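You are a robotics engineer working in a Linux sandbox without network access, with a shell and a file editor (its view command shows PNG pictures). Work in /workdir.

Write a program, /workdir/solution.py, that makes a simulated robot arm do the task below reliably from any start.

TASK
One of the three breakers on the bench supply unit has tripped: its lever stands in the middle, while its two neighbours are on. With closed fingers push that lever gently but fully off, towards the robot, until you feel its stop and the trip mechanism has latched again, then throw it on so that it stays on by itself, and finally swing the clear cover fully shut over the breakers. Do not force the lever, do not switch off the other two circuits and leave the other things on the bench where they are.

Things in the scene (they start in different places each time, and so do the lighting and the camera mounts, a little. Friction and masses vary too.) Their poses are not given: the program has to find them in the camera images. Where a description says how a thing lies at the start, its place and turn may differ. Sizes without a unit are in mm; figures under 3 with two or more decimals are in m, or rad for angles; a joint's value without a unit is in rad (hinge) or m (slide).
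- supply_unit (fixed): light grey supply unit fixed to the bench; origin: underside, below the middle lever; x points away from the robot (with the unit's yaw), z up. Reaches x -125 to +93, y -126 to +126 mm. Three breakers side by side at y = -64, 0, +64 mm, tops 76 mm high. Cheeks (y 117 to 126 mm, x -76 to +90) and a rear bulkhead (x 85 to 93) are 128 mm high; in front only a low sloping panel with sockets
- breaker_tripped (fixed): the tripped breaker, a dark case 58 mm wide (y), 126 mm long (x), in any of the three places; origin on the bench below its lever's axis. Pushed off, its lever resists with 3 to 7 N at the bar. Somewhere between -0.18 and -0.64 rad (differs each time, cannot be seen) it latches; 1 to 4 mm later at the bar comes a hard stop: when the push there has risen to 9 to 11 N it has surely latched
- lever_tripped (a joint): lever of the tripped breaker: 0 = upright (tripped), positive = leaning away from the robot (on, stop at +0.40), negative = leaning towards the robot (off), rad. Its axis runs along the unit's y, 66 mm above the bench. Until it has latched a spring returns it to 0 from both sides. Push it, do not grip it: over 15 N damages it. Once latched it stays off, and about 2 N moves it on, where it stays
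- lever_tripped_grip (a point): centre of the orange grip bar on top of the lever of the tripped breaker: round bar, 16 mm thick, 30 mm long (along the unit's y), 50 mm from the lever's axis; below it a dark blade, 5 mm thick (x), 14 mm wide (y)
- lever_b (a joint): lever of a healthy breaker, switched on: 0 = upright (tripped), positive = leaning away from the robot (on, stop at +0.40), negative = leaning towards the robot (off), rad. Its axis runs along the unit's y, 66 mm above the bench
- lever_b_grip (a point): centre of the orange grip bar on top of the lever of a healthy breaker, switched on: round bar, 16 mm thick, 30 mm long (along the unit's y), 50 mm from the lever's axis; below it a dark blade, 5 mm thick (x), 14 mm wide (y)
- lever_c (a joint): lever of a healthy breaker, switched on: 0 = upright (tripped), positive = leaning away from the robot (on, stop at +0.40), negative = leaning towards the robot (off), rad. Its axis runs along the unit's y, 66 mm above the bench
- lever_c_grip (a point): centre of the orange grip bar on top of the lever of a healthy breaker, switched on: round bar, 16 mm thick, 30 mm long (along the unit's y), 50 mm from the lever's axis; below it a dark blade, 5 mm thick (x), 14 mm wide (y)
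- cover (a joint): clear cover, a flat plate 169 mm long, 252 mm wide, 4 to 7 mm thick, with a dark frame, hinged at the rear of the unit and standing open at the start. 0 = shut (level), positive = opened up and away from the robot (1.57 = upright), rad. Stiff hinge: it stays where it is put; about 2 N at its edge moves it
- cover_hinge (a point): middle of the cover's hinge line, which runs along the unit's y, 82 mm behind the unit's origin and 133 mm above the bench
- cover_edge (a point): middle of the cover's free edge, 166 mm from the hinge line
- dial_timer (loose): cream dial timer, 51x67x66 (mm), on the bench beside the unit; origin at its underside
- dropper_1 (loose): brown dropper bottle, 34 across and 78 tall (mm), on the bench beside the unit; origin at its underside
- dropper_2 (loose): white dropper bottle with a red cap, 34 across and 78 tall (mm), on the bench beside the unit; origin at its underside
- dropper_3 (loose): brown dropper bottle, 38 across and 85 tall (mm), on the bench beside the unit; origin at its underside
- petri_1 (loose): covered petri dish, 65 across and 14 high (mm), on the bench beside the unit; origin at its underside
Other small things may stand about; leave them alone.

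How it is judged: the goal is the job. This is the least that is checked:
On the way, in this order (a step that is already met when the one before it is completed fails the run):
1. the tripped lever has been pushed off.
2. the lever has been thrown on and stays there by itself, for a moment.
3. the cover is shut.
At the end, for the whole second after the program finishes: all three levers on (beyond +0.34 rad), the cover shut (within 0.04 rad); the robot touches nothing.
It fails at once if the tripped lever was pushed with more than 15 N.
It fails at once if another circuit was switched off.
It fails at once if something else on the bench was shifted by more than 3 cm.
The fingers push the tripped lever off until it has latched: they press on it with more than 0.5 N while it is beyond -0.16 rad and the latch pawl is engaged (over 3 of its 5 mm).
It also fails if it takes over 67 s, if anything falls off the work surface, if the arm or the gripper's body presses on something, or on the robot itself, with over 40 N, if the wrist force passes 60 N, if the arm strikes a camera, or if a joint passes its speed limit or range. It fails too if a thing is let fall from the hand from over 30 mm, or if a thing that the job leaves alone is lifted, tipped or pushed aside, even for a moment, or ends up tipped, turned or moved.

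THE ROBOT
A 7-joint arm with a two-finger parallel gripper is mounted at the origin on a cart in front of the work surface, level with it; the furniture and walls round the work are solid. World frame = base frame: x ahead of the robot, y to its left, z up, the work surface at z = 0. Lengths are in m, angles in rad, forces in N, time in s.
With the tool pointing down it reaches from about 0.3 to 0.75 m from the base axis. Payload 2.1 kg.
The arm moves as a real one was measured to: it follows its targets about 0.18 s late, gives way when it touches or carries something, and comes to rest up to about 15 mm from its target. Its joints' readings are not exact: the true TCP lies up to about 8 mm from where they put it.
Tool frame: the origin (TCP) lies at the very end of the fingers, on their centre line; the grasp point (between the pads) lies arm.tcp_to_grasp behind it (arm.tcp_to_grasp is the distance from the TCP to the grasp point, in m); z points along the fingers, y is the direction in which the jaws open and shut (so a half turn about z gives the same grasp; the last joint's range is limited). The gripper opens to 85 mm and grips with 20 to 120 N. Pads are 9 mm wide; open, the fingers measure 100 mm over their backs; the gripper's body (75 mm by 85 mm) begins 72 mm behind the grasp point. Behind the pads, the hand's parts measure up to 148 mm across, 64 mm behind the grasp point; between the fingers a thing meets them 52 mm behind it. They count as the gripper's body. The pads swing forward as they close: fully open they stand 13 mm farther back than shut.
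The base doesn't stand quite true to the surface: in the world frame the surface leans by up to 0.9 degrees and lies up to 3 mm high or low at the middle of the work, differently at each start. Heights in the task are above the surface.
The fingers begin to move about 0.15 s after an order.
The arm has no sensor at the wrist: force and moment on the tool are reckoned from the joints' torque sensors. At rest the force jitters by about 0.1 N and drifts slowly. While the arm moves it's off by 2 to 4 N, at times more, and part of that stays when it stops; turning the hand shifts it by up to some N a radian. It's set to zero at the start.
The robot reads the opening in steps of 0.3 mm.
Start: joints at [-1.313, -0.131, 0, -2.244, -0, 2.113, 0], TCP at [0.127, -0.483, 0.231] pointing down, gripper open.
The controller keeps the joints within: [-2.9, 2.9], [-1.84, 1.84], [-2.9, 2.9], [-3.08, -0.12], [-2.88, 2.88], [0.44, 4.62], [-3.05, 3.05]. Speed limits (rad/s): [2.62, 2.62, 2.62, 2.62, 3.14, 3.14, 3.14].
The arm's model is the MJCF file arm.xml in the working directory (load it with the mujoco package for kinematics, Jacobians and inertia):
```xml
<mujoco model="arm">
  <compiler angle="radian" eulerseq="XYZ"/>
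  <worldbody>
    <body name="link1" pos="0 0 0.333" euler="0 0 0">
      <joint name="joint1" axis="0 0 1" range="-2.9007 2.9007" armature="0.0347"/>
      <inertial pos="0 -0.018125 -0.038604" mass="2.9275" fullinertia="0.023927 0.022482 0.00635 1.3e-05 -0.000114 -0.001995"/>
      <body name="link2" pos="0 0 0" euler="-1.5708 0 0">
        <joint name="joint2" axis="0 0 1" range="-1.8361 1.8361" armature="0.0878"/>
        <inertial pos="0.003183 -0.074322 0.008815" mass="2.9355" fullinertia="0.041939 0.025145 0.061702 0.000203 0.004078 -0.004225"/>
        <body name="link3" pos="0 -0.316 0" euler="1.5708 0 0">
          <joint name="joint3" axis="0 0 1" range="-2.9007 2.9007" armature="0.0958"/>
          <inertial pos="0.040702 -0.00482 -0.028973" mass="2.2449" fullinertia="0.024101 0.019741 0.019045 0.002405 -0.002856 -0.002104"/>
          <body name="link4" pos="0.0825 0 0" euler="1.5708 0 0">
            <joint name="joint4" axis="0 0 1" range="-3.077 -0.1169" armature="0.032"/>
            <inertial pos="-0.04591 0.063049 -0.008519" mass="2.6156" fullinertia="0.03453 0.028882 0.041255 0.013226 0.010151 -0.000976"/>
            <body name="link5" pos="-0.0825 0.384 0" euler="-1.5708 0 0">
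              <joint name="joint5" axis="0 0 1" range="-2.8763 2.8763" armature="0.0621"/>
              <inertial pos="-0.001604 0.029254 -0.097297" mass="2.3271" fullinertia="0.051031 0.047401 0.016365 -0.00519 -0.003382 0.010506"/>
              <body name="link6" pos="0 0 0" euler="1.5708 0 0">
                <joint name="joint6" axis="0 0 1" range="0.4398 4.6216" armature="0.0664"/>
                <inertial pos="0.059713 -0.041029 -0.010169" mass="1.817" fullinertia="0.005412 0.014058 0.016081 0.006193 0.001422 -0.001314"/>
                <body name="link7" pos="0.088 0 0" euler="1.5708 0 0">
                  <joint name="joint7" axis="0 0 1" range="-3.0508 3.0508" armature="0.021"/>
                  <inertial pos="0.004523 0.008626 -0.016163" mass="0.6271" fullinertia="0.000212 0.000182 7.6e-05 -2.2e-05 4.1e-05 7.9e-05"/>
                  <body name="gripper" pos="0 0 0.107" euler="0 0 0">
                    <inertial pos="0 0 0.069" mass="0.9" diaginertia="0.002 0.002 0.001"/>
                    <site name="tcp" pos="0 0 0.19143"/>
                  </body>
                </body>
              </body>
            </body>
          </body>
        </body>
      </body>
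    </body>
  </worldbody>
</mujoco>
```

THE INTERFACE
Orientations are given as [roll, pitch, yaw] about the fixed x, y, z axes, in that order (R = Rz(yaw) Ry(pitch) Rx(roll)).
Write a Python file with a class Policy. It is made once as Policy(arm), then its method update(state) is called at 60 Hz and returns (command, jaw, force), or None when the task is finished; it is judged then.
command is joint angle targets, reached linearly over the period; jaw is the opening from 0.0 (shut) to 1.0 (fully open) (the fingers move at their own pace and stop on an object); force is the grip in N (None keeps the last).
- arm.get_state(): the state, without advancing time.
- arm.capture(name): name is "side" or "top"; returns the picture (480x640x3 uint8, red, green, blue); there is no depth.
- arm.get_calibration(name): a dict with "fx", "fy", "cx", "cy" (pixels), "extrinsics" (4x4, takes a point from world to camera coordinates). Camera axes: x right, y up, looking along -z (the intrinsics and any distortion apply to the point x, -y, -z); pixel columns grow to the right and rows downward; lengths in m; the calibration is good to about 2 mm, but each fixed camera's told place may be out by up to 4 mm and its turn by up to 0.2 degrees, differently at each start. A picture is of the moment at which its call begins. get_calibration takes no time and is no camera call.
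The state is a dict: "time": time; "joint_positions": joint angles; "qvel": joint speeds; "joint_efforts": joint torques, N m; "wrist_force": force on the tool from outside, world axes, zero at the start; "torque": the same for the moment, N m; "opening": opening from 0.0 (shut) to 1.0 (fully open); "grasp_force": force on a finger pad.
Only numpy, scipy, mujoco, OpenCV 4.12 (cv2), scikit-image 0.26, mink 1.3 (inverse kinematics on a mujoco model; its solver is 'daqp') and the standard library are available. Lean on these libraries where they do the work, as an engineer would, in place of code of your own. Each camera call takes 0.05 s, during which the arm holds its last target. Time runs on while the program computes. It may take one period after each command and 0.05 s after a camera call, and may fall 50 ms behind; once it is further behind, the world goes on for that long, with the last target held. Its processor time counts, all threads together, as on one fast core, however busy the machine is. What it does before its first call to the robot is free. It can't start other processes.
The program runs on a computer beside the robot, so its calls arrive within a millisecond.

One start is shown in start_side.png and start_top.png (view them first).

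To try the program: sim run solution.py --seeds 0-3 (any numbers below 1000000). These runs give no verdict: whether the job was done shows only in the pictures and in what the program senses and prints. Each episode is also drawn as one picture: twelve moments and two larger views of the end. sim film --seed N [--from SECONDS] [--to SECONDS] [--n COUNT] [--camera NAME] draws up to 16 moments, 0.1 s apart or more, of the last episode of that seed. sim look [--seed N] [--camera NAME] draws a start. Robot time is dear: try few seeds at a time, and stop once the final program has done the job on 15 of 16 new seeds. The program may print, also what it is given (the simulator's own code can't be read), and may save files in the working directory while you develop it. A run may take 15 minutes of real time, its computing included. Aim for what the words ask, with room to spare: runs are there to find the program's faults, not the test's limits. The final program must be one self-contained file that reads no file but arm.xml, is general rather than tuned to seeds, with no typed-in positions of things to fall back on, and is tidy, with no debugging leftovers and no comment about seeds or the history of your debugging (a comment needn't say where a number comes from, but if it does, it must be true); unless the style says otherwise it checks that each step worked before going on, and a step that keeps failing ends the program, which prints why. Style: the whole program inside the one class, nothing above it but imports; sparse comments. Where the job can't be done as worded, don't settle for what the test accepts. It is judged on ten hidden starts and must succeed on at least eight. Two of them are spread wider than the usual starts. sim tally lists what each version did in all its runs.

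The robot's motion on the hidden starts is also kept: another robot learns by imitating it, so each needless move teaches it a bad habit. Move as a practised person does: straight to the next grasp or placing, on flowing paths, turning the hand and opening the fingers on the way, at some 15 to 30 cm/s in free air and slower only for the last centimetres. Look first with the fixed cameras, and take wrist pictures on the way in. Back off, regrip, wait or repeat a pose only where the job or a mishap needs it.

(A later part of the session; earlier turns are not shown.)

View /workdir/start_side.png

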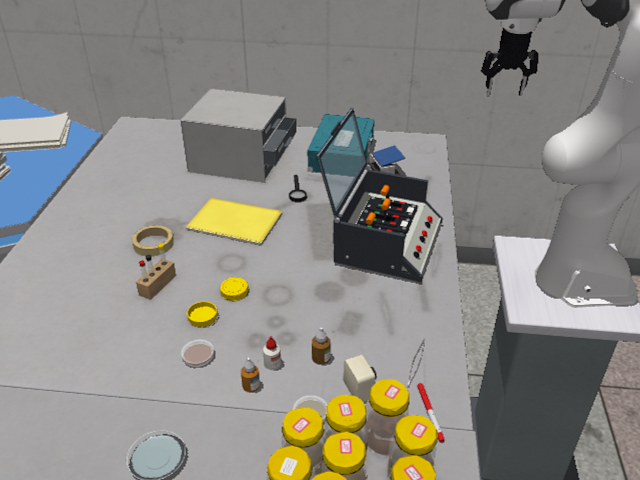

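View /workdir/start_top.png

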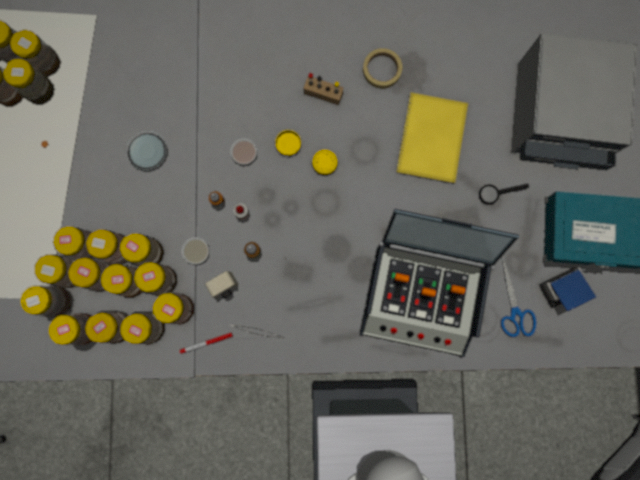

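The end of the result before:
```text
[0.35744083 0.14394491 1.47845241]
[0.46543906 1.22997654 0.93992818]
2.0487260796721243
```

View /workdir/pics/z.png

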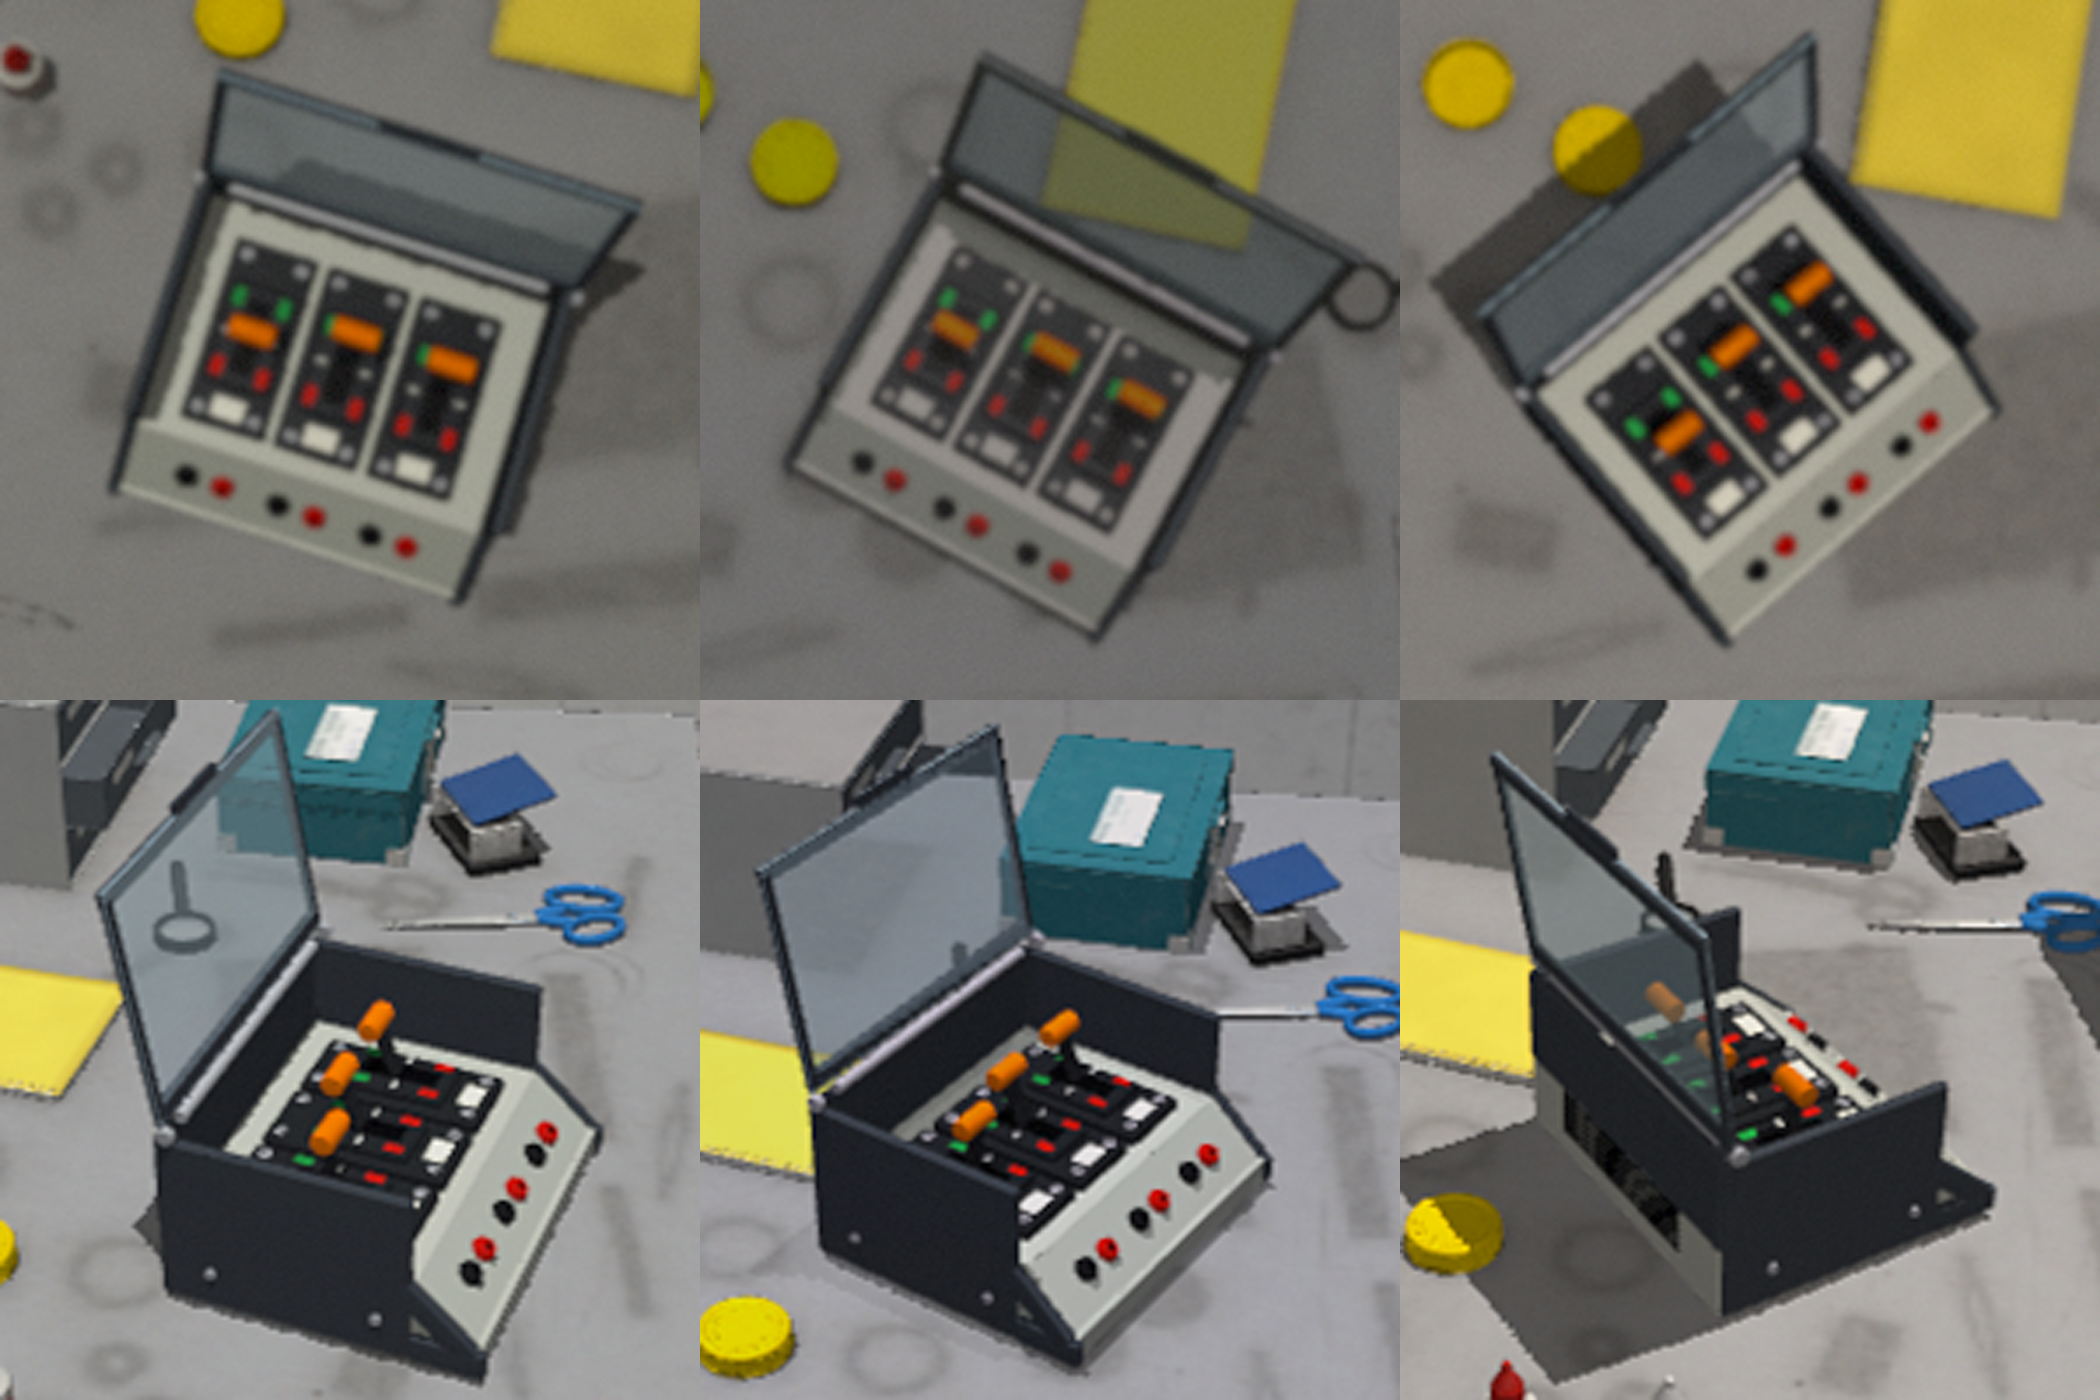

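```bash
cd /workdir; cat > perc.py <<'E'
import itertools
import cv2
import numpy as np
from scipy.ndimage import map_coordinates
from scipy.optimize import least_squares
from scipy.spatial.transform import Rotation


class P:
    PITCH = 0.064
    AXIS_Z = 0.066
    LEVER = 0.050
    ON = 0.40
    HINGE = np.array([0.082, 0.0, 0.133])
    COVER = 0.166

    def project(self, cam, points):
        c = self.calib[cam]
        p = points @ c["extrinsics"][:3, :3].T + c["extrinsics"][:3, 3]
        return np.stack([c["cx"] - c["fx"] * p[..., 0] / p[..., 2],
                         c["cy"] + c["fy"] * p[..., 1] / p[..., 2]], -1)

    def back_project(self, cam, pixel, height):
        c = self.calib[cam]
        pose = np.linalg.inv(c["extrinsics"])
        ray = pose[:3, :3] @ [(pixel[0] - c["cx"]) / c["fx"], (c["cy"] - pixel[1]) / c["fy"], -1]
        return pose[:3, 3] + ray * (height - pose[2, 3]) / ray[2]

    def sample(self, cam, image, points):
        uv = self.project(cam, points)
        return map_coordinates(image, [uv[..., 1], uv[..., 0]], order=1, mode="nearest")

    @staticmethod
    def place(pose, points):
        c, s = np.cos(pose[3]), np.sin(pose[3])
        return np.asarray(points) @ np.array([[c, s, 0], [-s, c, 0], [0, 0, 1]]) + pose[:3]

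    def bar(self, slot, angle):
        return np.array([self.LEVER * np.sin(angle), (slot - 1) * self.PITCH,
                         self.AXIS_Z + self.LEVER * np.cos(angle)])

    @staticmethod
    def orange_blobs(image):
        hsv = cv2.cvtColor(image, cv2.COLOR_RGB2HSV)
        mask = cv2.inRange(hsv, (8, 140, 70), (20, 255, 255))
        _, _, stats, centres = cv2.connectedComponentsWithStats(mask)
        area = stats[:, cv2.CC_STAT_AREA]
        return centres[(area > 30) & (area < 260)]

    @staticmethod
    def log_grey(image):
        return np.log(cv2.cvtColor(image, cv2.COLOR_RGB2GRAY).astype(np.float32) + 10)

    def case_contrast(self, grey, pose):
        inner, outer = [], []
        for y, side in itertools.product((-self.PITCH, 0, self.PITCH), (-1, 1)):
            for x in np.linspace(-0.055, 0.055, 12):
                inner.append([x, y + side * 0.026, 0.076]); outer.append([x, y + side * 0.032, 0.076])
            for dy in np.linspace(-0.02, 0.02, 5):
                inner.append([side * 0.059, y + dy, 0.076]); outer.append([side * 0.067, y + dy, 0.076])
        a, b = self.sample("top", grey, self.place(pose, [inner, outer]))
        return np.mean(b - a)

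    def find_unit(self, images):
        pixels = self.orange_blobs(images["top"])
        spots = np.array([self.back_project("top", p, 0.113) for p in pixels])
        grey = self.log_grey(images["top"])
        out = []
        for trio in itertools.combinations(np.argsort(spots[:, 1]), 3):
            seen = spots[list(trio)]
            if abs(np.linalg.norm(seen[2] - seen[0]) - 2 * self.PITCH) > 0.012: continue
            for slot in range(3):
                bars = np.array([self.bar(i, 0 if i == slot else self.ON) for i in range(3)])
                fit = least_squares(lambda v: (self.project("top", self.place([v[0], v[1], 0, v[2]], bars)) - pixels[list(trio)]).ravel(), [*seen[1, :2], 0])
                pose = np.insert(fit.x, 2, 0)
                if fit.cost < 30: out.append((self.case_contrast(grey, pose), fit.cost, slot, pose, pixels[list(trio)], bars))
        out.sort(key=lambda o: -o[0])
        return out

    def cover_scores(self, images, pose, angles):
        r = np.r_[np.linspace(0.04, 0.16, 13), np.full(21, 0.164), np.linspace(0.16, 0.04, 13)]
        y = np.r_[np.full(13, -0.123), np.linspace(-0.115, 0.115, 21), np.full(13, 0.123)]
        a = angles[:, None]
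        pts = self.HINGE + np.stack([-r * np.cos(a), y + 0 * a, r * np.sin(a)], -1)
        res = []
        for cam, im in images.items():
            ridge = cv2.morphologyEx(self.log_grey(im), cv2.MORPH_BLACKHAT, np.ones((7, 7), np.uint8))
            ridge = cv2.GaussianBlur(np.minimum(ridge, 0.4), (0, 0), 1.2)
            res.append(self.sample(cam, ridge, self.place(pose, pts)).mean(1))
        return np.array(res)

if __name__ == '__main__':
    import pickle, time
    np.set_printoptions(precision=3, suppress=True, linewidth=200)
    tiles=[]
    for i in range(20):
        d = pickle.load(open(f'data/s{i}.pkl', 'rb')); p = P()
        p.calib = {n: d[n][1] for n in ('top', 'side')}; im = {n: d[n][0] for n in p.calib}
        t=time.time(); o = p.find_unit(im); t=time.time()-t
        c, cost, slot, pose, px, bars = o[0]
        sb = p.orange_blobs(im['side']); pr = p.project('side', p.place(pose, bars))
        ds = np.array([sb[np.argmin(np.linalg.norm(sb - q, axis=1))] - q for q in pr])
        g=p.log_grey(im['top']); dy=np.arange(-.08,.08,.004); by=dy[np.argmax([p.case_contrast(g,pose+[0,0,0,e]) for e in dy])]
        ang = np.arange(0, 2.4, .01); s = p.cover_scores(im, pose, ang); s[:,:120]=0
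        a=ang[s.sum(0).argmax()]
        print(i, slot, pose, 'dyaw %.3f'%by, [(round(float(a[0]), 2), round(a[1], 1)) for a in o], ds.round(1).ravel(), ang[s.argmax(1)], a, s.max(1))
        pts=p.place(pose,[p.HINGE+[-r*np.cos(a),y,r*np.sin(a)] for r,y in[(0,-.126),(.166,-.126),(.166,.126),(0,.126)]])
        for n in im:
            c0=p.project(n,p.place(pose,[0.03,0,.16])).astype(int)-90
            t=cv2.resize(im[n][c0[1]:c0[1]+180,c0[0]:c0[0]+180],None,fx=1.4,fy=1.4)
            for q in p.project(n,pts): cv2.circle(t,tuple(((q-c0+.5)*1.4).astype(int).tolist()),2,(255,0,255),-1)
            tiles.append(t)
    cv2.imwrite('pics/z.png',np.vstack([np.hstack(tiles[i*8:i*8+8]) for i in range(5)])[:,:,::-1])
E
python perc.py; python -c "import matplotlib; print(matplotlib.__version__)"
```

View /workdir/pics/z.png

```text
0 2 [ 0.509  0.061  0.    -0.311] dyaw 0.000 [(0.69, np.float64(0.0)), (0.05, np.float64(0.7))] [1.8 1.9 2.  2.  2.1 1.9] [1.77 1.74] 1.75 [0.278 0.244]
1 1 [0.586 0.011 0.    0.345] dyaw 0.004 [(0.55, np.float64(0.1))] [-0.3 -1.5 -0.3 -1.6 -0.3 -1.8] [1.83 1.86] 1.86 [0.271 0.189]
2 2 [ 0.477 -0.022  0.    -0.452] dyaw 0.004 [(0.7, np.float64(0.0)), (0.04, np.float64(0.5))] [-1.7  3.8 -1.7  4.  -1.7  3.7] [1.79 1.82] 1.8 [0.243 0.182]
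3 0 [ 0.477 -0.048  0.    -0.249] dyaw -0.004 [(0.6, np.float64(0.0)), (0.04, np.float64(0.7))] [0.5 0.4 0.1 0.5 0.1 0.3] [1.71 1.72] 1.72 [0.255 0.261]
4 1 [ 0.553  0.09   0.    -0.28 ] dyaw -0.004 [(0.68, np.float64(0.0))] [-2.4 -1.  -2.3 -0.8 -2.3 -0.5] [1.73 1.8 ] 1.75 [0.278 0.242]
5 2 [ 0.541  0.066  0.    -0.333] dyaw 0.000 [(0.64, np.float64(0.0)), (0.02, np.float64(0.6))] [-0.5  0.2 -0.5  0.3 -0.5 -0.1] [1.83 1.84] 1.83 [0.308 0.245]
6 2 [ 0.596 -0.037  0.    -0.485] dyaw 0.000 [(0.51, np.float64(0.1)), (0.02, np.float64(0.5))] [ 1.  -0.   0.9  0.5  0.5  0.3] [1.77 1.76] 1.76 [0.303 0.267]
7 0 [ 0.434  0.091  0.    -0.088] dyaw 0.000 [(0.71, np.float64(0.0)), (0.06, np.float64(0.7))] [ 0.6 -0.2  0.6 -0.3  0.6 -0.6] [1.73 1.73] 1.73 [0.239 0.23 ]
8 2 [0.504 0.041 0.    0.014] dyaw 0.004 [(0.58, np.float64(0.1)), (0.05, np.float64(0.8))] [ 0.2 -2.9  0.3 -2.5  0.3 -2.4] [1.7 1.7] 1.7 [0.253 0.228]
9 1 [ 0.507 -0.102  0.     0.081] dyaw -0.004 [(0.53, np.float64(0.1))] [0.5 2.3 0.5 2.9 0.8 2.9] [1.73 1.76] 1.75 [0.276 0.217]
10 2 [ 0.534 -0.023  0.    -0.271] dyaw 0.004 [(0.6, np.float64(0.0)), (0.01, np.float64(0.8))] [-0.3  0.9 -0.1  1.  -0.1  1. ] [1.88 1.91] 1.8900000000000001 [0.289 0.209]
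11 0 [ 0.546 -0.033  0.    -0.723] dyaw 0.000 [(0.65, np.float64(0.1)), (0.05, np.float64(0.5))] [-5.8 -0.  -5.7 -0.2 -5.9 -0.2] [1.67 1.86] 1.68 [0.266 0.178]
12 1 [0.567 0.118 0.    0.011] dyaw 0.000 [(0.65, np.float64(0.1))] [-0.2 -1.7 -0.2 -1.2 -0.  -1.3] [1.79 1.81] 1.8 [0.283 0.288]
13 1 [0.572 0.133 0.    0.156] dyaw 0.000 [(0.62, np.float64(0.1))] [ 2.4 -0.7  2.3 -0.5  2.5 -0.7] [1.83 1.81] 1.82 [0.299 0.283]
14 2 [0.583 0.038 0.    0.682] dyaw 0.000 [(0.71, np.float64(0.0)), (0.07, np.float64(0.9))] [35.3 22.8 20.8  9.4 -2.1 -0.7] [1.74 1.78] 1.77 [0.232 0.304]
15 2 [ 0.497 -0.045  0.    -0.258] dyaw 0.004 [(0.47, np.float64(0.0)), (0.02, np.float64(0.8))] [0.9 1.8 0.9 1.7 1.1 1.5] [1.78 1.77] 1.78 [0.273 0.257]
16 1 [0.424 0.112 0.    0.373] dyaw 0.000 [(0.75, np.float64(0.1))] [-1.6 -1.9 -1.4 -1.4 -1.5 -1.4] [1.82 1.87] 1.86 [0.262 0.282]
17 0 [ 0.46  -0.088  0.    -0.08 ] dyaw 0.008 [(0.46, np.float64(0.1)), (0.06, np.float64(0.5))] [-0.7 -1.7 -0.8 -1.5 -0.6 -2.1] [1.78 1.8 ] 1.79 [0.247 0.267]
18 0 [ 0.568 -0.014  0.    -0.583] dyaw 0.000 [(0.71, np.float64(0.1)), (0.04, np.float64(0.7))] [ 0.8 -0.9  0.9 -0.5  0.9 -0.8] [1.83 1.8 ] 1.82 [0.328 0.302]
19 1 [ 0.575  0.077  0.    -0.283] dyaw 0.000 [(0.67, np.float64(0.0))] [-1.1 -1.  -1.4 -0.9 -1.1 -1.6] [1.76 1.78] 1.77 [0.285 0.298]
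Traceback (most recent call last):
  File "<string>", line 1, in <module>
    import matplotlib; print(matplotlib.__version__)
    ^^^^^^^^^^^^^^^^^
ModuleNotFoundError: No module named 'matplotlib'
```

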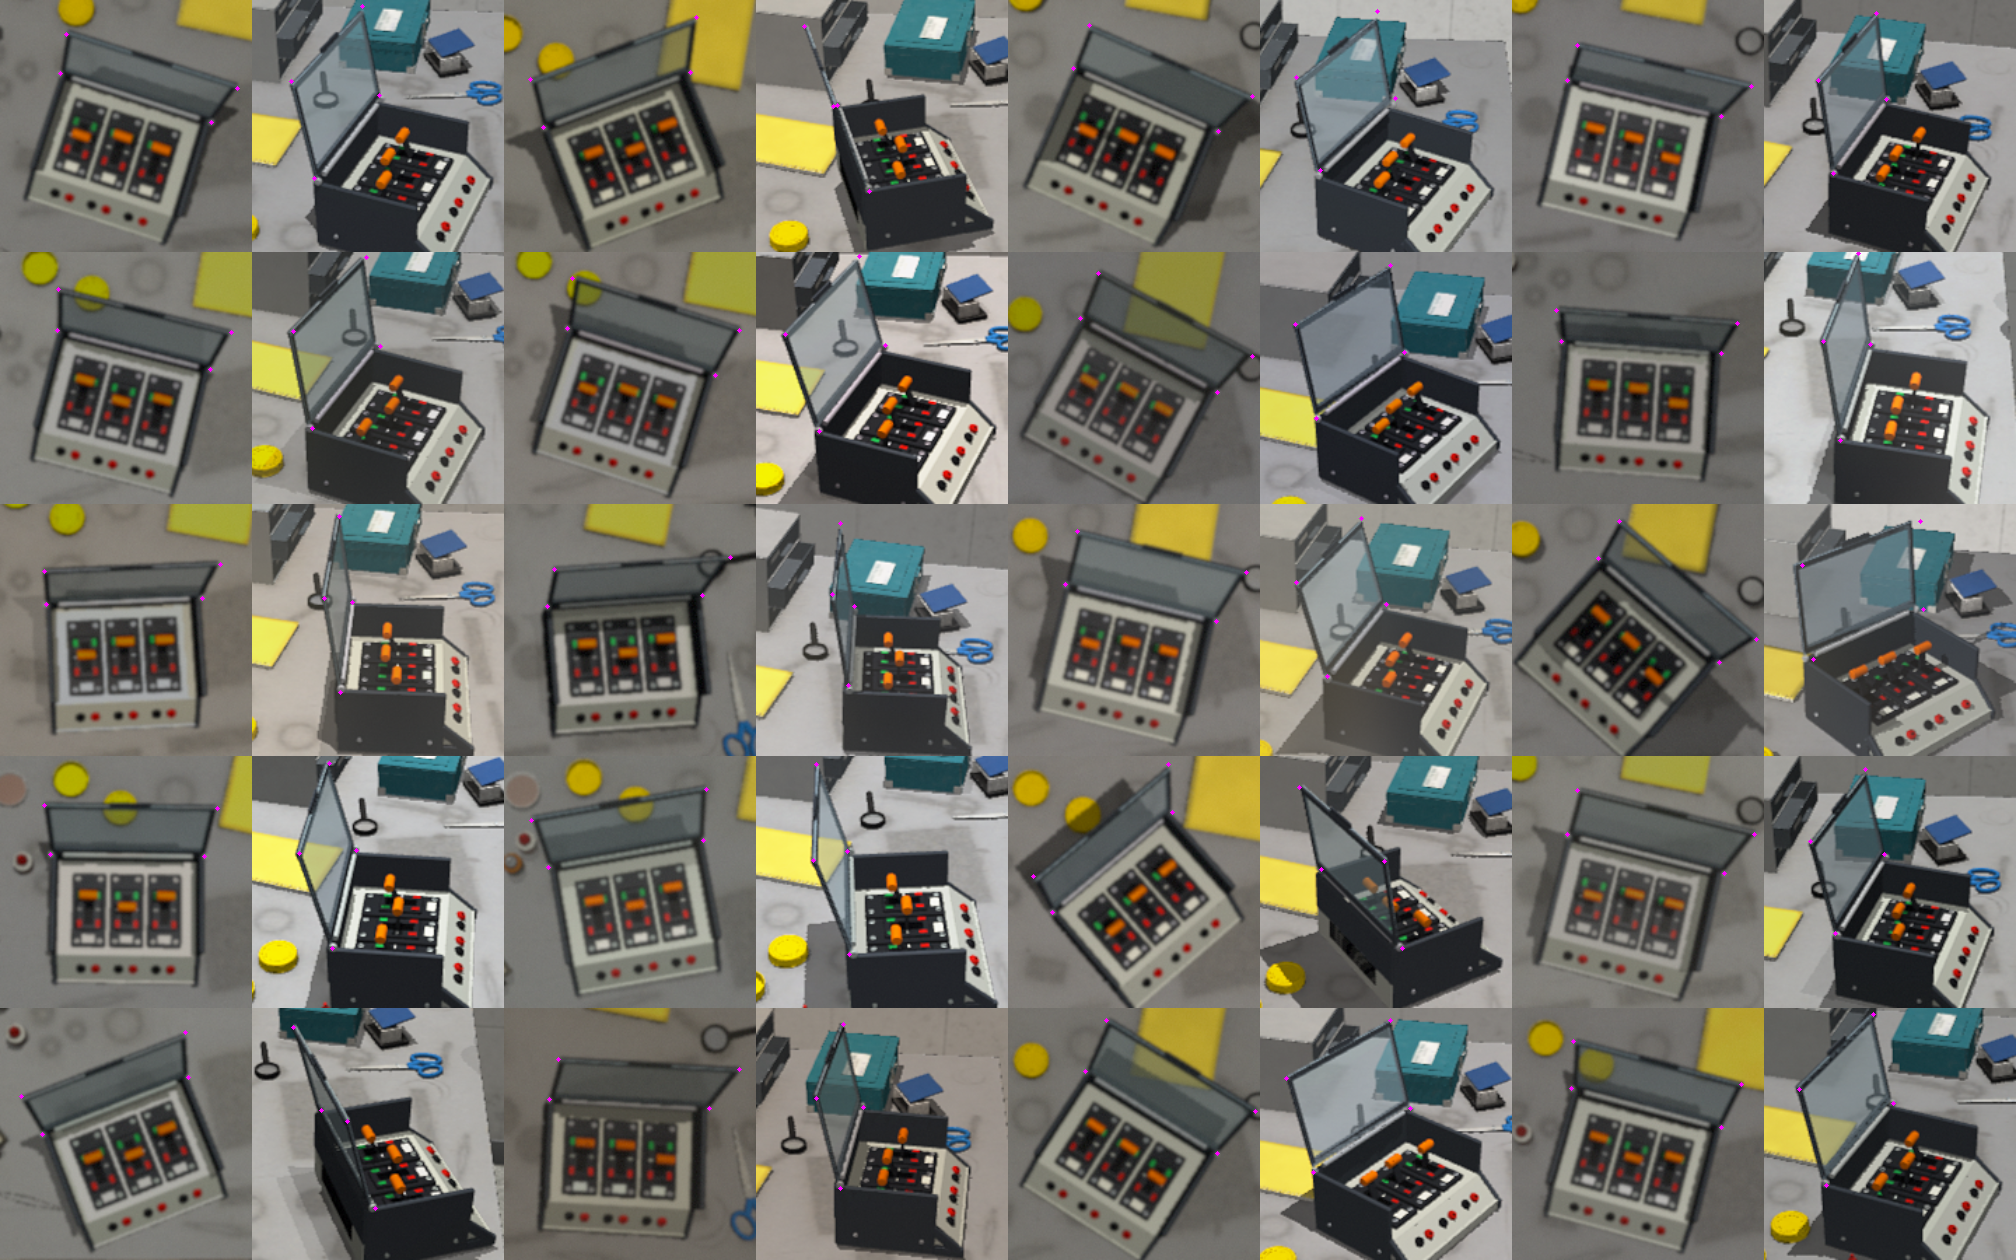

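```bash
cd /workdir; python - <<'E'
src=open('perc.py').read().split("if __name__")[0].replace('class P:','import mink, mujoco, pickle\nfrom scipy.interpolate import BSpline\nclass Policy:')
src+='''
    def __init__(self, arm):
        self.arm=arm
        self.model=mujoco.MjModel.from_xml_path('arm.xml')
        self.plan=mink.Configuration(self.model); self.meas=mink.Configuration(self.model)
        self.task=mink.FrameTask('tcp','site',1.0,0.3); self.post=mink.PostureTask(self.model,[0,0,0.02,0,0,0,0]); self.post.set_target(np.zeros(7))
        self.calib={n:arm.get_calibration(n) for n in('top','side')}
        self.log=[];self.pics=[];self.bias=np.zeros(7);self.hist=[];self.tag=0
        self.job=self.run()
    def update(self,st):
        self.state=st; self.meas.update(st['joint_positions'])
        c=next(self.job,None)
        if c is None: pickle.dump((np.array(self.log),self.pics,self.pose,self.calib,self.slot),open('data/log_%d.pkl'%round(self.pose[0]*1000),'wb'))
        return c
    def tip(self): return self.R.T@(self.meas.data.site('tcp').xpos-self.pose[:3])
    def force(self): return self.R.T@self.state['wrist_force']
    def cmd(self,ref,ki):
        self.ref=np.array(ref)
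        R=mink.SO3.from_rpy_radians(np.pi,-ref[3],self.pose[3]+ref[4])
        self.task.set_target(mink.SE3.from_rotation_and_translation(R,self.place(self.pose,ref[:3])))
        for _ in range(2): self.plan.integrate_inplace(mink.solve_ik(self.plan,[self.task,self.post],1,'daqp',1e-5),1)
        self.hist.append(self.plan.q)
        self.bias+=ki/60*(self.hist[max(0,len(self.hist)-12)]-self.state['joint_positions'])
        q=self.plan.q+self.bias; s=self.state
        self.log.append(np.r_[s['time'],self.tag,ref[:3],self.tip(),self.force(),q,s['joint_positions'],s['qvel'],s['joint_efforts'],self.plan.q,self.R.T@s['torque']])
        return q,0.0,40
    def move(self,pts,T,ki=0):
        self.tag+=1
        c=np.vstack([self.ref,pts]);k=min(3,len(c)-1)
        sp=BSpline(np.r_[[0]*k,np.linspace(0,1,len(c)-k+1),[1]*k],c,k)
        for u in np.linspace(0,1,int(T*60)): yield self.cmd(sp(u*u*(3-2*u)),ki)
    def snap(self): self.pics.append((self.tip(),self.ref,{n:self.arm.capture(n) for n in self.calib}))
    def run(self):
        im={n:self.arm.capture(n) for n in self.calib}
        _,_,self.slot,self.pose,_,_=self.find_unit(im)[0]
        self.R=Rotation.from_euler('z',self.pose[3]).as_matrix()
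        self.plan.update(self.state['joint_positions'])
        self.ref=np.r_[self.tip(),0,-1.313-self.pose[3]]
        y=(self.slot-1)*.064; T=.4
        yield from self.move([[-.1,y-.1,.27,.3,0],[-.01,y,.2,T,0],[.015,y,.15,T,0]],3.5)
        yield from self.move([self.ref],1)
        yield from self.move([self.ref],1.5,3)
        self.snap()
        yield from self.move([[.036,y,.108,T,0]],1.2,3)
        yield from self.move([self.ref],.7,3)
        self.snap()
        self.tag+=1; f0=self.force(); r=self.ref.copy()
        while self.force()[0]-f0[0]<10 and r[0]>-.07:
            r[0]-=.012/60; x=np.clip(self.tip()[0]-.017,-.035,0); r[2]=.108-.05+np.sqrt(.0025-x*x)
            yield self.cmd(r,0)
        yield from self.move([self.ref],1)
        self.snap()
        yield from self.move([np.r_[self.tip()+[.012,0,.005],T,0]],1)
        yield from self.move([self.ref+[0,0,.05,0,0]],1)
        yield from self.move([self.ref],.5)
        self.snap()
'''
open('probe.py','w').write(src)
E
sim run probe.py --seeds 0-1
cat > plot.py <<'E'
import numpy as np,cv2
COL=[(0,0,220),(0,150,0),(220,0,0),(0,150,220),(200,0,200),(150,150,0),(0,0,0)]
def panel(t,Y,title,tag=None,lim=None,W=900,H=260):
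    im=np.full((H,W,3),255,np.uint8);Y=np.asarray(Y).reshape(len(t),-1);lo,hi=lim or (Y.min(),Y.max()+1e-9)
    X=lambda v:(40+(v-t.min())/(t.max()-t.min())*(W-50));V=lambda v:H-18-(v-lo)/(hi-lo)*(H-36)
    def ticks(a,b,n):
        s=min([m*10.**e for e in range(-4,4) for m in(1,2,5) if m*10.**e>=(b-a)/n]);return np.arange(np.ceil(a/s)*s,b,s)
    for v in ticks(lo,hi,10): cv2.line(im,(40,int(V(v))),(W,int(V(v))),(225,)*3);cv2.putText(im,'%g'%round(v,4),(0,int(V(v))+4),0,.38,(0,0,0))
    for v in ticks(t.min(),t.max(),20): cv2.line(im,(int(X(v)),0),(int(X(v)),H),(235,)*3);cv2.putText(im,'%g'%round(v,4),(int(X(v))-6,H-3),0,.38,(0,0,0))
    if tag is not None:
        for i in np.nonzero(np.diff(tag))[0]: cv2.line(im,(int(X(t[i])),0),(int(X(t[i])),H),(130,)*3)
    for k in range(Y.shape[1]): cv2.polylines(im,[np.c_[X(t),V(Y[:,k])].astype(np.int32)],False,COL[k%7],1,cv2.LINE_AA)
    cv2.putText(im,title,(50,13),0,.5,(0,0,0));return im
E
cat > p1.py <<'E'
from plot import *
import pickle,glob
cols=[];rows=[]
from perc import P
for f in sorted(glob.glob('data/log_*')):
    L,pics,pose,cal,slot=pickle.load(open(f,'rb'));t=L[:,0];g=L[:,1]
    cols.append(np.vstack([panel(t,(L[:,5:8]-L[:,2:5])*1e3,'tip-ref',g,(-20,30)),panel(t,L[:,[2,5]]*1e3,'x',g,(-50,50)),panel(t,L[:,8:11],'F',g),panel(t,(L[:,11:18]-L[:,18:25])*1e3,'cmd-q',g,(-40,40)),panel(t,L[:,25:32],'qvel',g,(-.1,.1))]))
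    p=P();p.calib=cal
    for n in('side','top'):
        r=[]
        for tip,ref,im in pics:
            q=p.project(n,p.place(pose,tip));c=q.astype(int)-[45,60]
            a=cv2.resize(im[n][c[1]:c[1]+90,c[0]:c[0]+90],None,fx=5,fy=5,interpolation=cv2.INTER_CUBIC);cv2.circle(a,tuple(((q-c+.5)*5).astype(int).tolist()),3,(255,0,255),-1);r.append(a)
        rows.append(np.hstack(r))
cv2.imwrite('pics/p.png',np.hstack(cols));cv2.imwrite('pics/z.png',np.vstack(rows)[:,:,::-1])
E
python p1.py
```

View /workdir/pics/p.png

View /workdir/pics/z.png

```text
seed 0: ran (19.47 s)
  peaks (forces smoothed over 0.04 s; joint_speed as a share of its limit): {'wrist_N': 11.3, 'joint_speed': 0.54}
seed 1: ran (19.2 s)
  peaks (forces smoothed over 0.04 s; joint_speed as a share of its limit): {'wrist_N': 9.56, 'joint_speed': 0.34}
seed 0 drawn, picture: /workdir/pics/film_22_0.png
seed 1 drawn, picture: /workdir/pics/film_22_1.png
2 run
```

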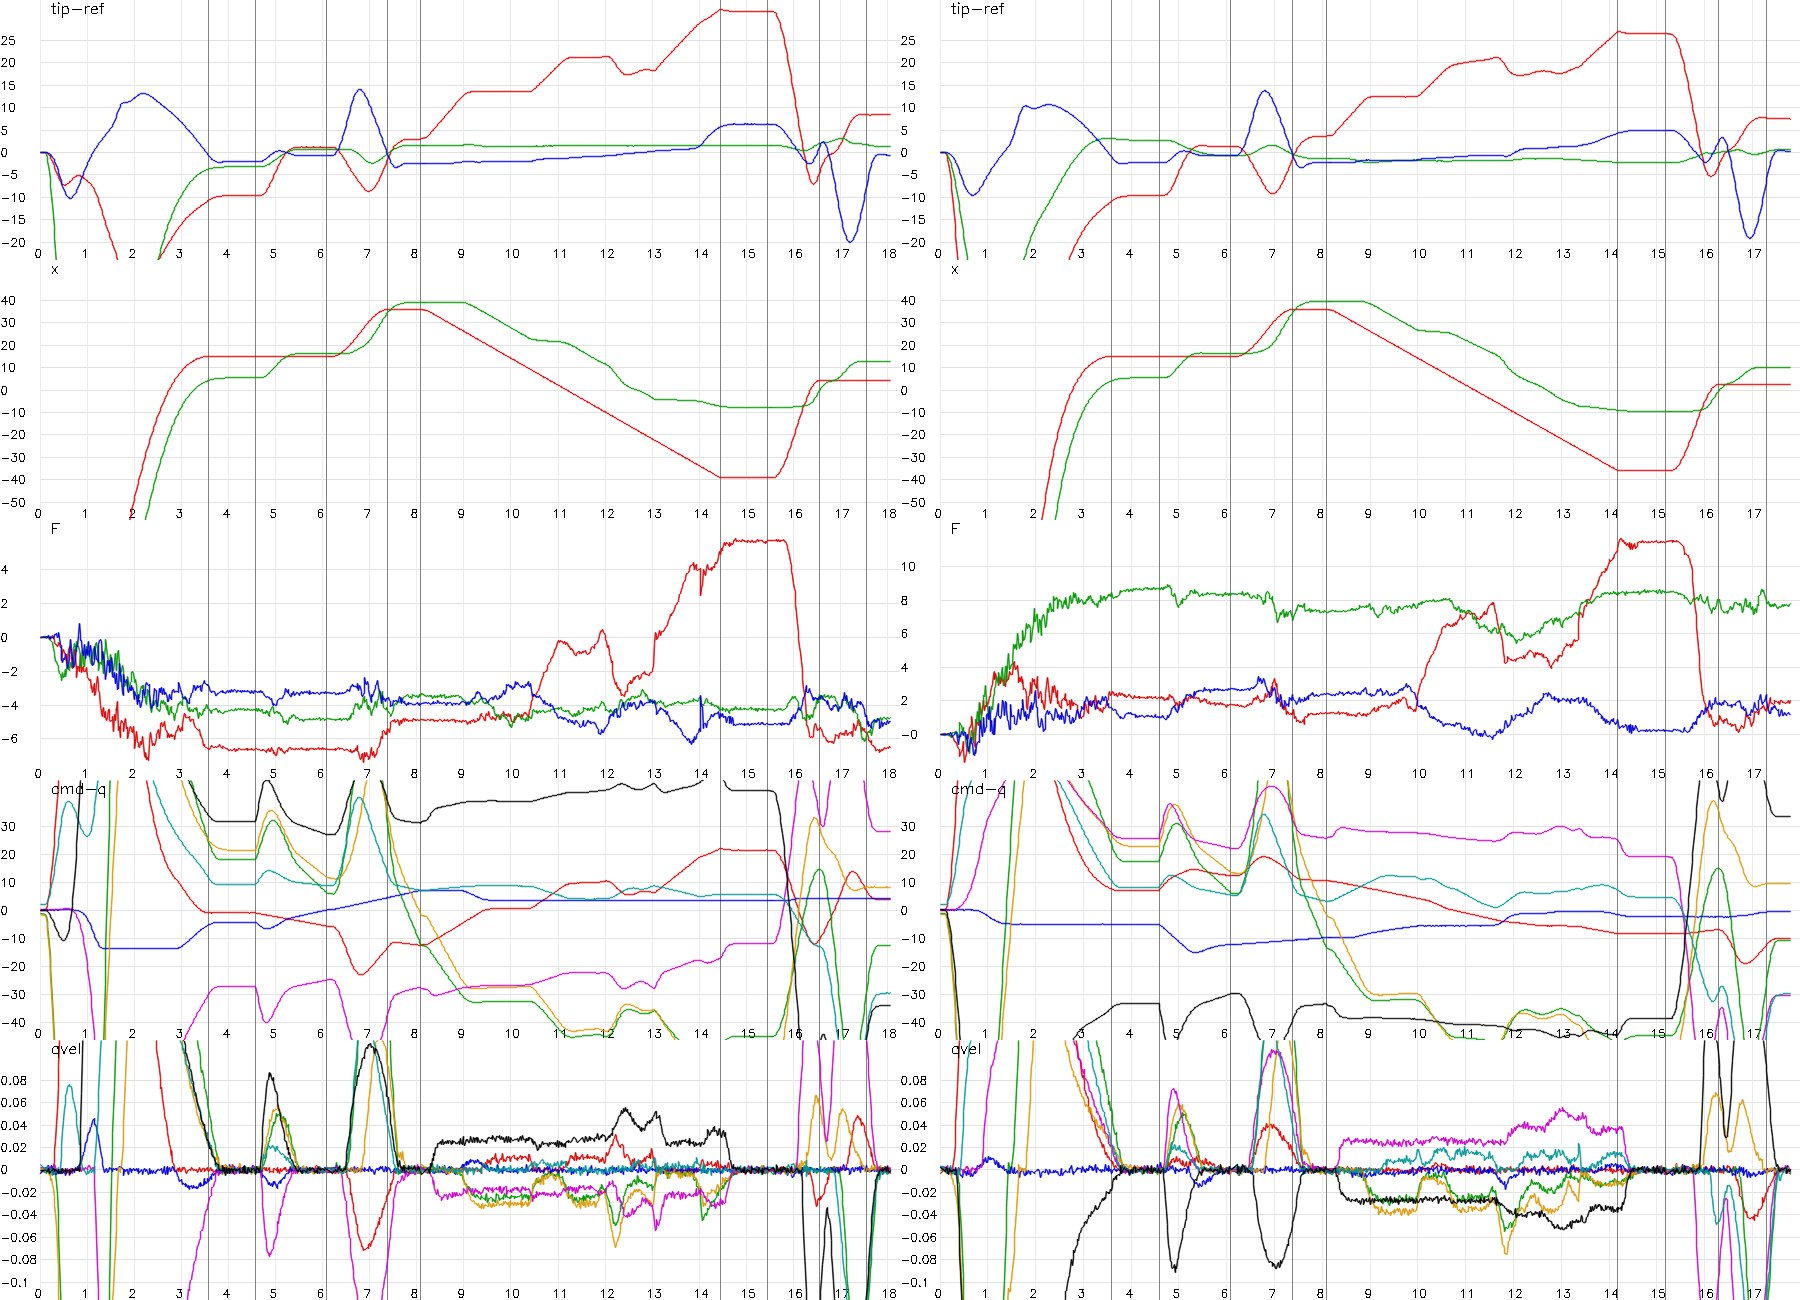

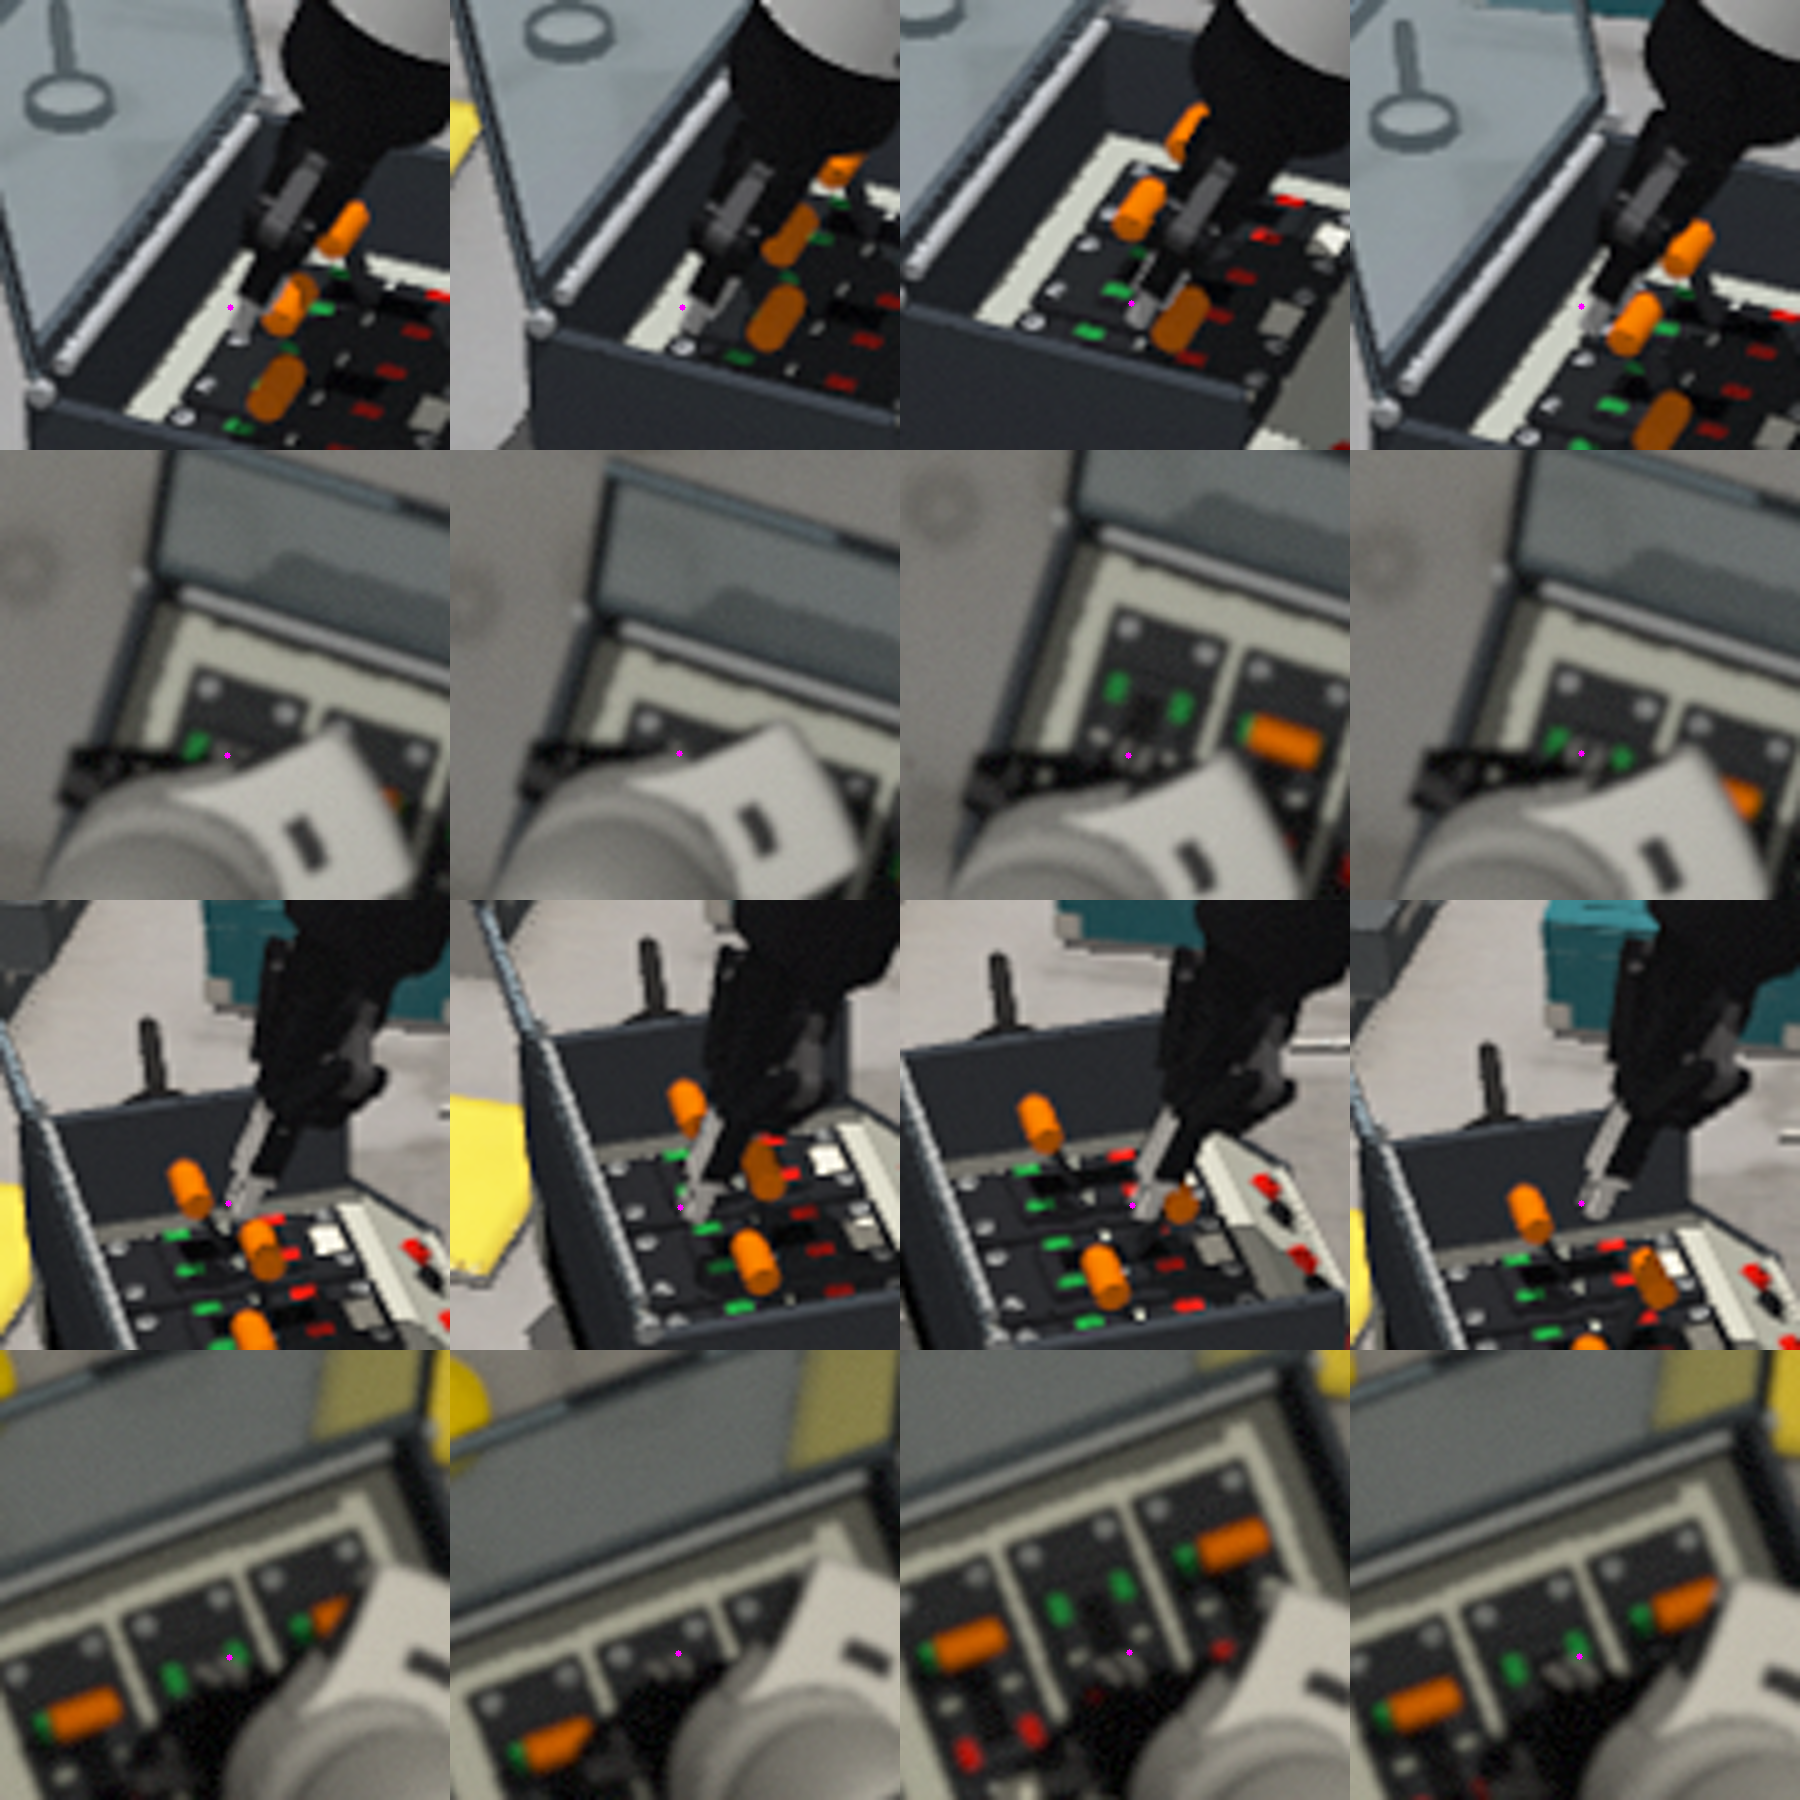

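```bash
cd /workdir; cat > fit.py <<'E'
import numpy as np,mujoco,pickle,glob
from scipy.optimize import least_squares
np.set_printoptions(precision=3,suppress=True,linewidth=200)
class Arm:
    def __init__(s,p,q):
        s.m=mujoco.MjModel.from_xml_path('arm.xml');s.m.opt.gravity[:]=0;s.m.opt.timestep=1/480;s.m.opt.integrator=3
        s.m.dof_frictionloss[:]=np.abs(p[:7]);s.m.dof_solimp[:,:2]=.999;s.m.dof_damping[:]=np.array([4,6,5,5,3,2,1])*p[9]
        s.d=mujoco.MjData(s.m);s.d.qpos[:]=q;mujoco.mj_forward(s.m,s.d);s.p=p;s.h=[q]*80;s.J=np.zeros((6,7))
    def step(s,c,ext=None):
        a=s.h[-1];p=s.p
        for k in range(8):
            s.h.append(a+(c-a)*(k+1)/8);n=abs(p[11])*480;i=int(n);t=s.h[-1-i]*(1-n+i)+s.h[-2-i]*(n-i)
            J=s.J;mujoco.mj_jacSite(s.m,s.d,J[:3],J[3:],0);e=t-s.d.qpos
            s.d.qfrc_applied[:]=KQ*p[7]*e+J.T@(KX*p[8]*(J@e)-KD*p[10]*(J@s.d.qvel))
            mujoco.mj_step(s.m,s.d)
KQ=np.array([40,30,50,25,35,25,10.]);KX=np.array([400,400,400,15,15,15.]);KD=np.array([37,37,37,2,2,2.])
if __name__=='__main__':
    Ls=[pickle.load(open(f,'rb'))[0][:580] for f in glob.glob('data/log_*')]
    def res(p):
        r=[]
        for L in Ls:
            a=Arm(p,L[0,18:25])
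            for l in L: r.append(a.d.qpos-l[18:25]);a.step(l[11:18])
        return np.ravel(r)*1e3
    f=least_squares(res,[.5,1,.5,1,.8,.3,.4,1,1,1,1,.03],diff_step=1e-2,max_nfev=15)
    print(f.x,f.fun.reshape(-1,7).std(0),np.diff(Ls[0][:,0]).max())
E
time python fit.py
cat > reach.py <<'E'
import numpy as np,mujoco,mink
np.set_printoptions(precision=2,suppress=True)
m=mujoco.MjModel.from_xml_path('arm.xml');c=mink.Configuration(m);t=mink.FrameTask('tcp','site',1,.3);po=mink.PostureTask(m,[0,0,.02,0,0,0,0]);po.set_target(np.zeros(7))
for x,z,T,yaw in[(.33,.1,.45,0),(.36,.1,.45,0),(.33,.1,.3,0),(.33,.14,.45,0),(.36,.1,.45,.8),(.76,.33,0,0),(.76,.33,.3,0),(.82,.33,.3,0),(.82,.33,.45,0),(.78,.33,.3,.8)]:
    c.update(np.array([0,-.1,0,-2.2,0,2.1,0]));t.set_target(mink.SE3.from_rotation_and_translation(mink.SO3.from_rpy_radians(np.pi,-T,yaw),np.array([x,0,z])))
    for i in range(200): c.integrate_inplace(mink.solve_ik(c,[t,po],1,'daqp',1e-2),1)
    print(x,z,T,yaw,c.q,np.linalg.norm(t.compute_error(c)).round(4))
E
python reach.py
```

```text
[1.2   1.051 0.319 1.334 1.332 0.557 0.613 1.505 0.682 1.153 0.591 0.086] [2.532 2.713 2.604 1.956 1.277 2.217 1.383] 0.11670000000000069
0.33 0.1 0.45 0 [-0.53 -0.4   0.1  -3.03 -1.91  3.39  1.54] 0.0154
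0.36 0.1 0.45 0 [-0.09 -0.37 -0.3  -3.08 -1.38  3.2   1.  ] 0.0154
0.33 0.1 0.3 0 [ 0.01 -0.52 -0.02 -3.08 -0.02  2.79  0.02] 0.0696
0.33 0.14 0.45 0 [ 0.74 -1.22 -1.07 -3.08 -1.35  2.18  0.82] 0.0583
0.36 0.1 0.45 0.8 [-0.07 -0.44 -0.04 -3.01  0.9   2.71 -1.72] 0.0002
0.76 0.33 0 0 [ 0.    0.9   0.   -0.47 -0.    1.39 -0.  ] 0.0256
0.76 0.33 0.3 0 [ 0.    0.38  0.   -1.41 -0.    2.1   0.  ] 0.0
0.82 0.33 0.3 0 [ 0.    0.66  0.   -0.97 -0.    1.94 -0.  ] 0.0
0.82 0.33 0.45 0 [ 0.    0.48  0.   -1.34 -0.    2.27  0.  ] 0.0
0.78 0.33 0.3 0.8 [-0.08  0.6  -0.   -1.06  0.24  1.84 -0.92] 0.0

real	0m31.881s
user	0m34.554s
sys	0m0.162s
```

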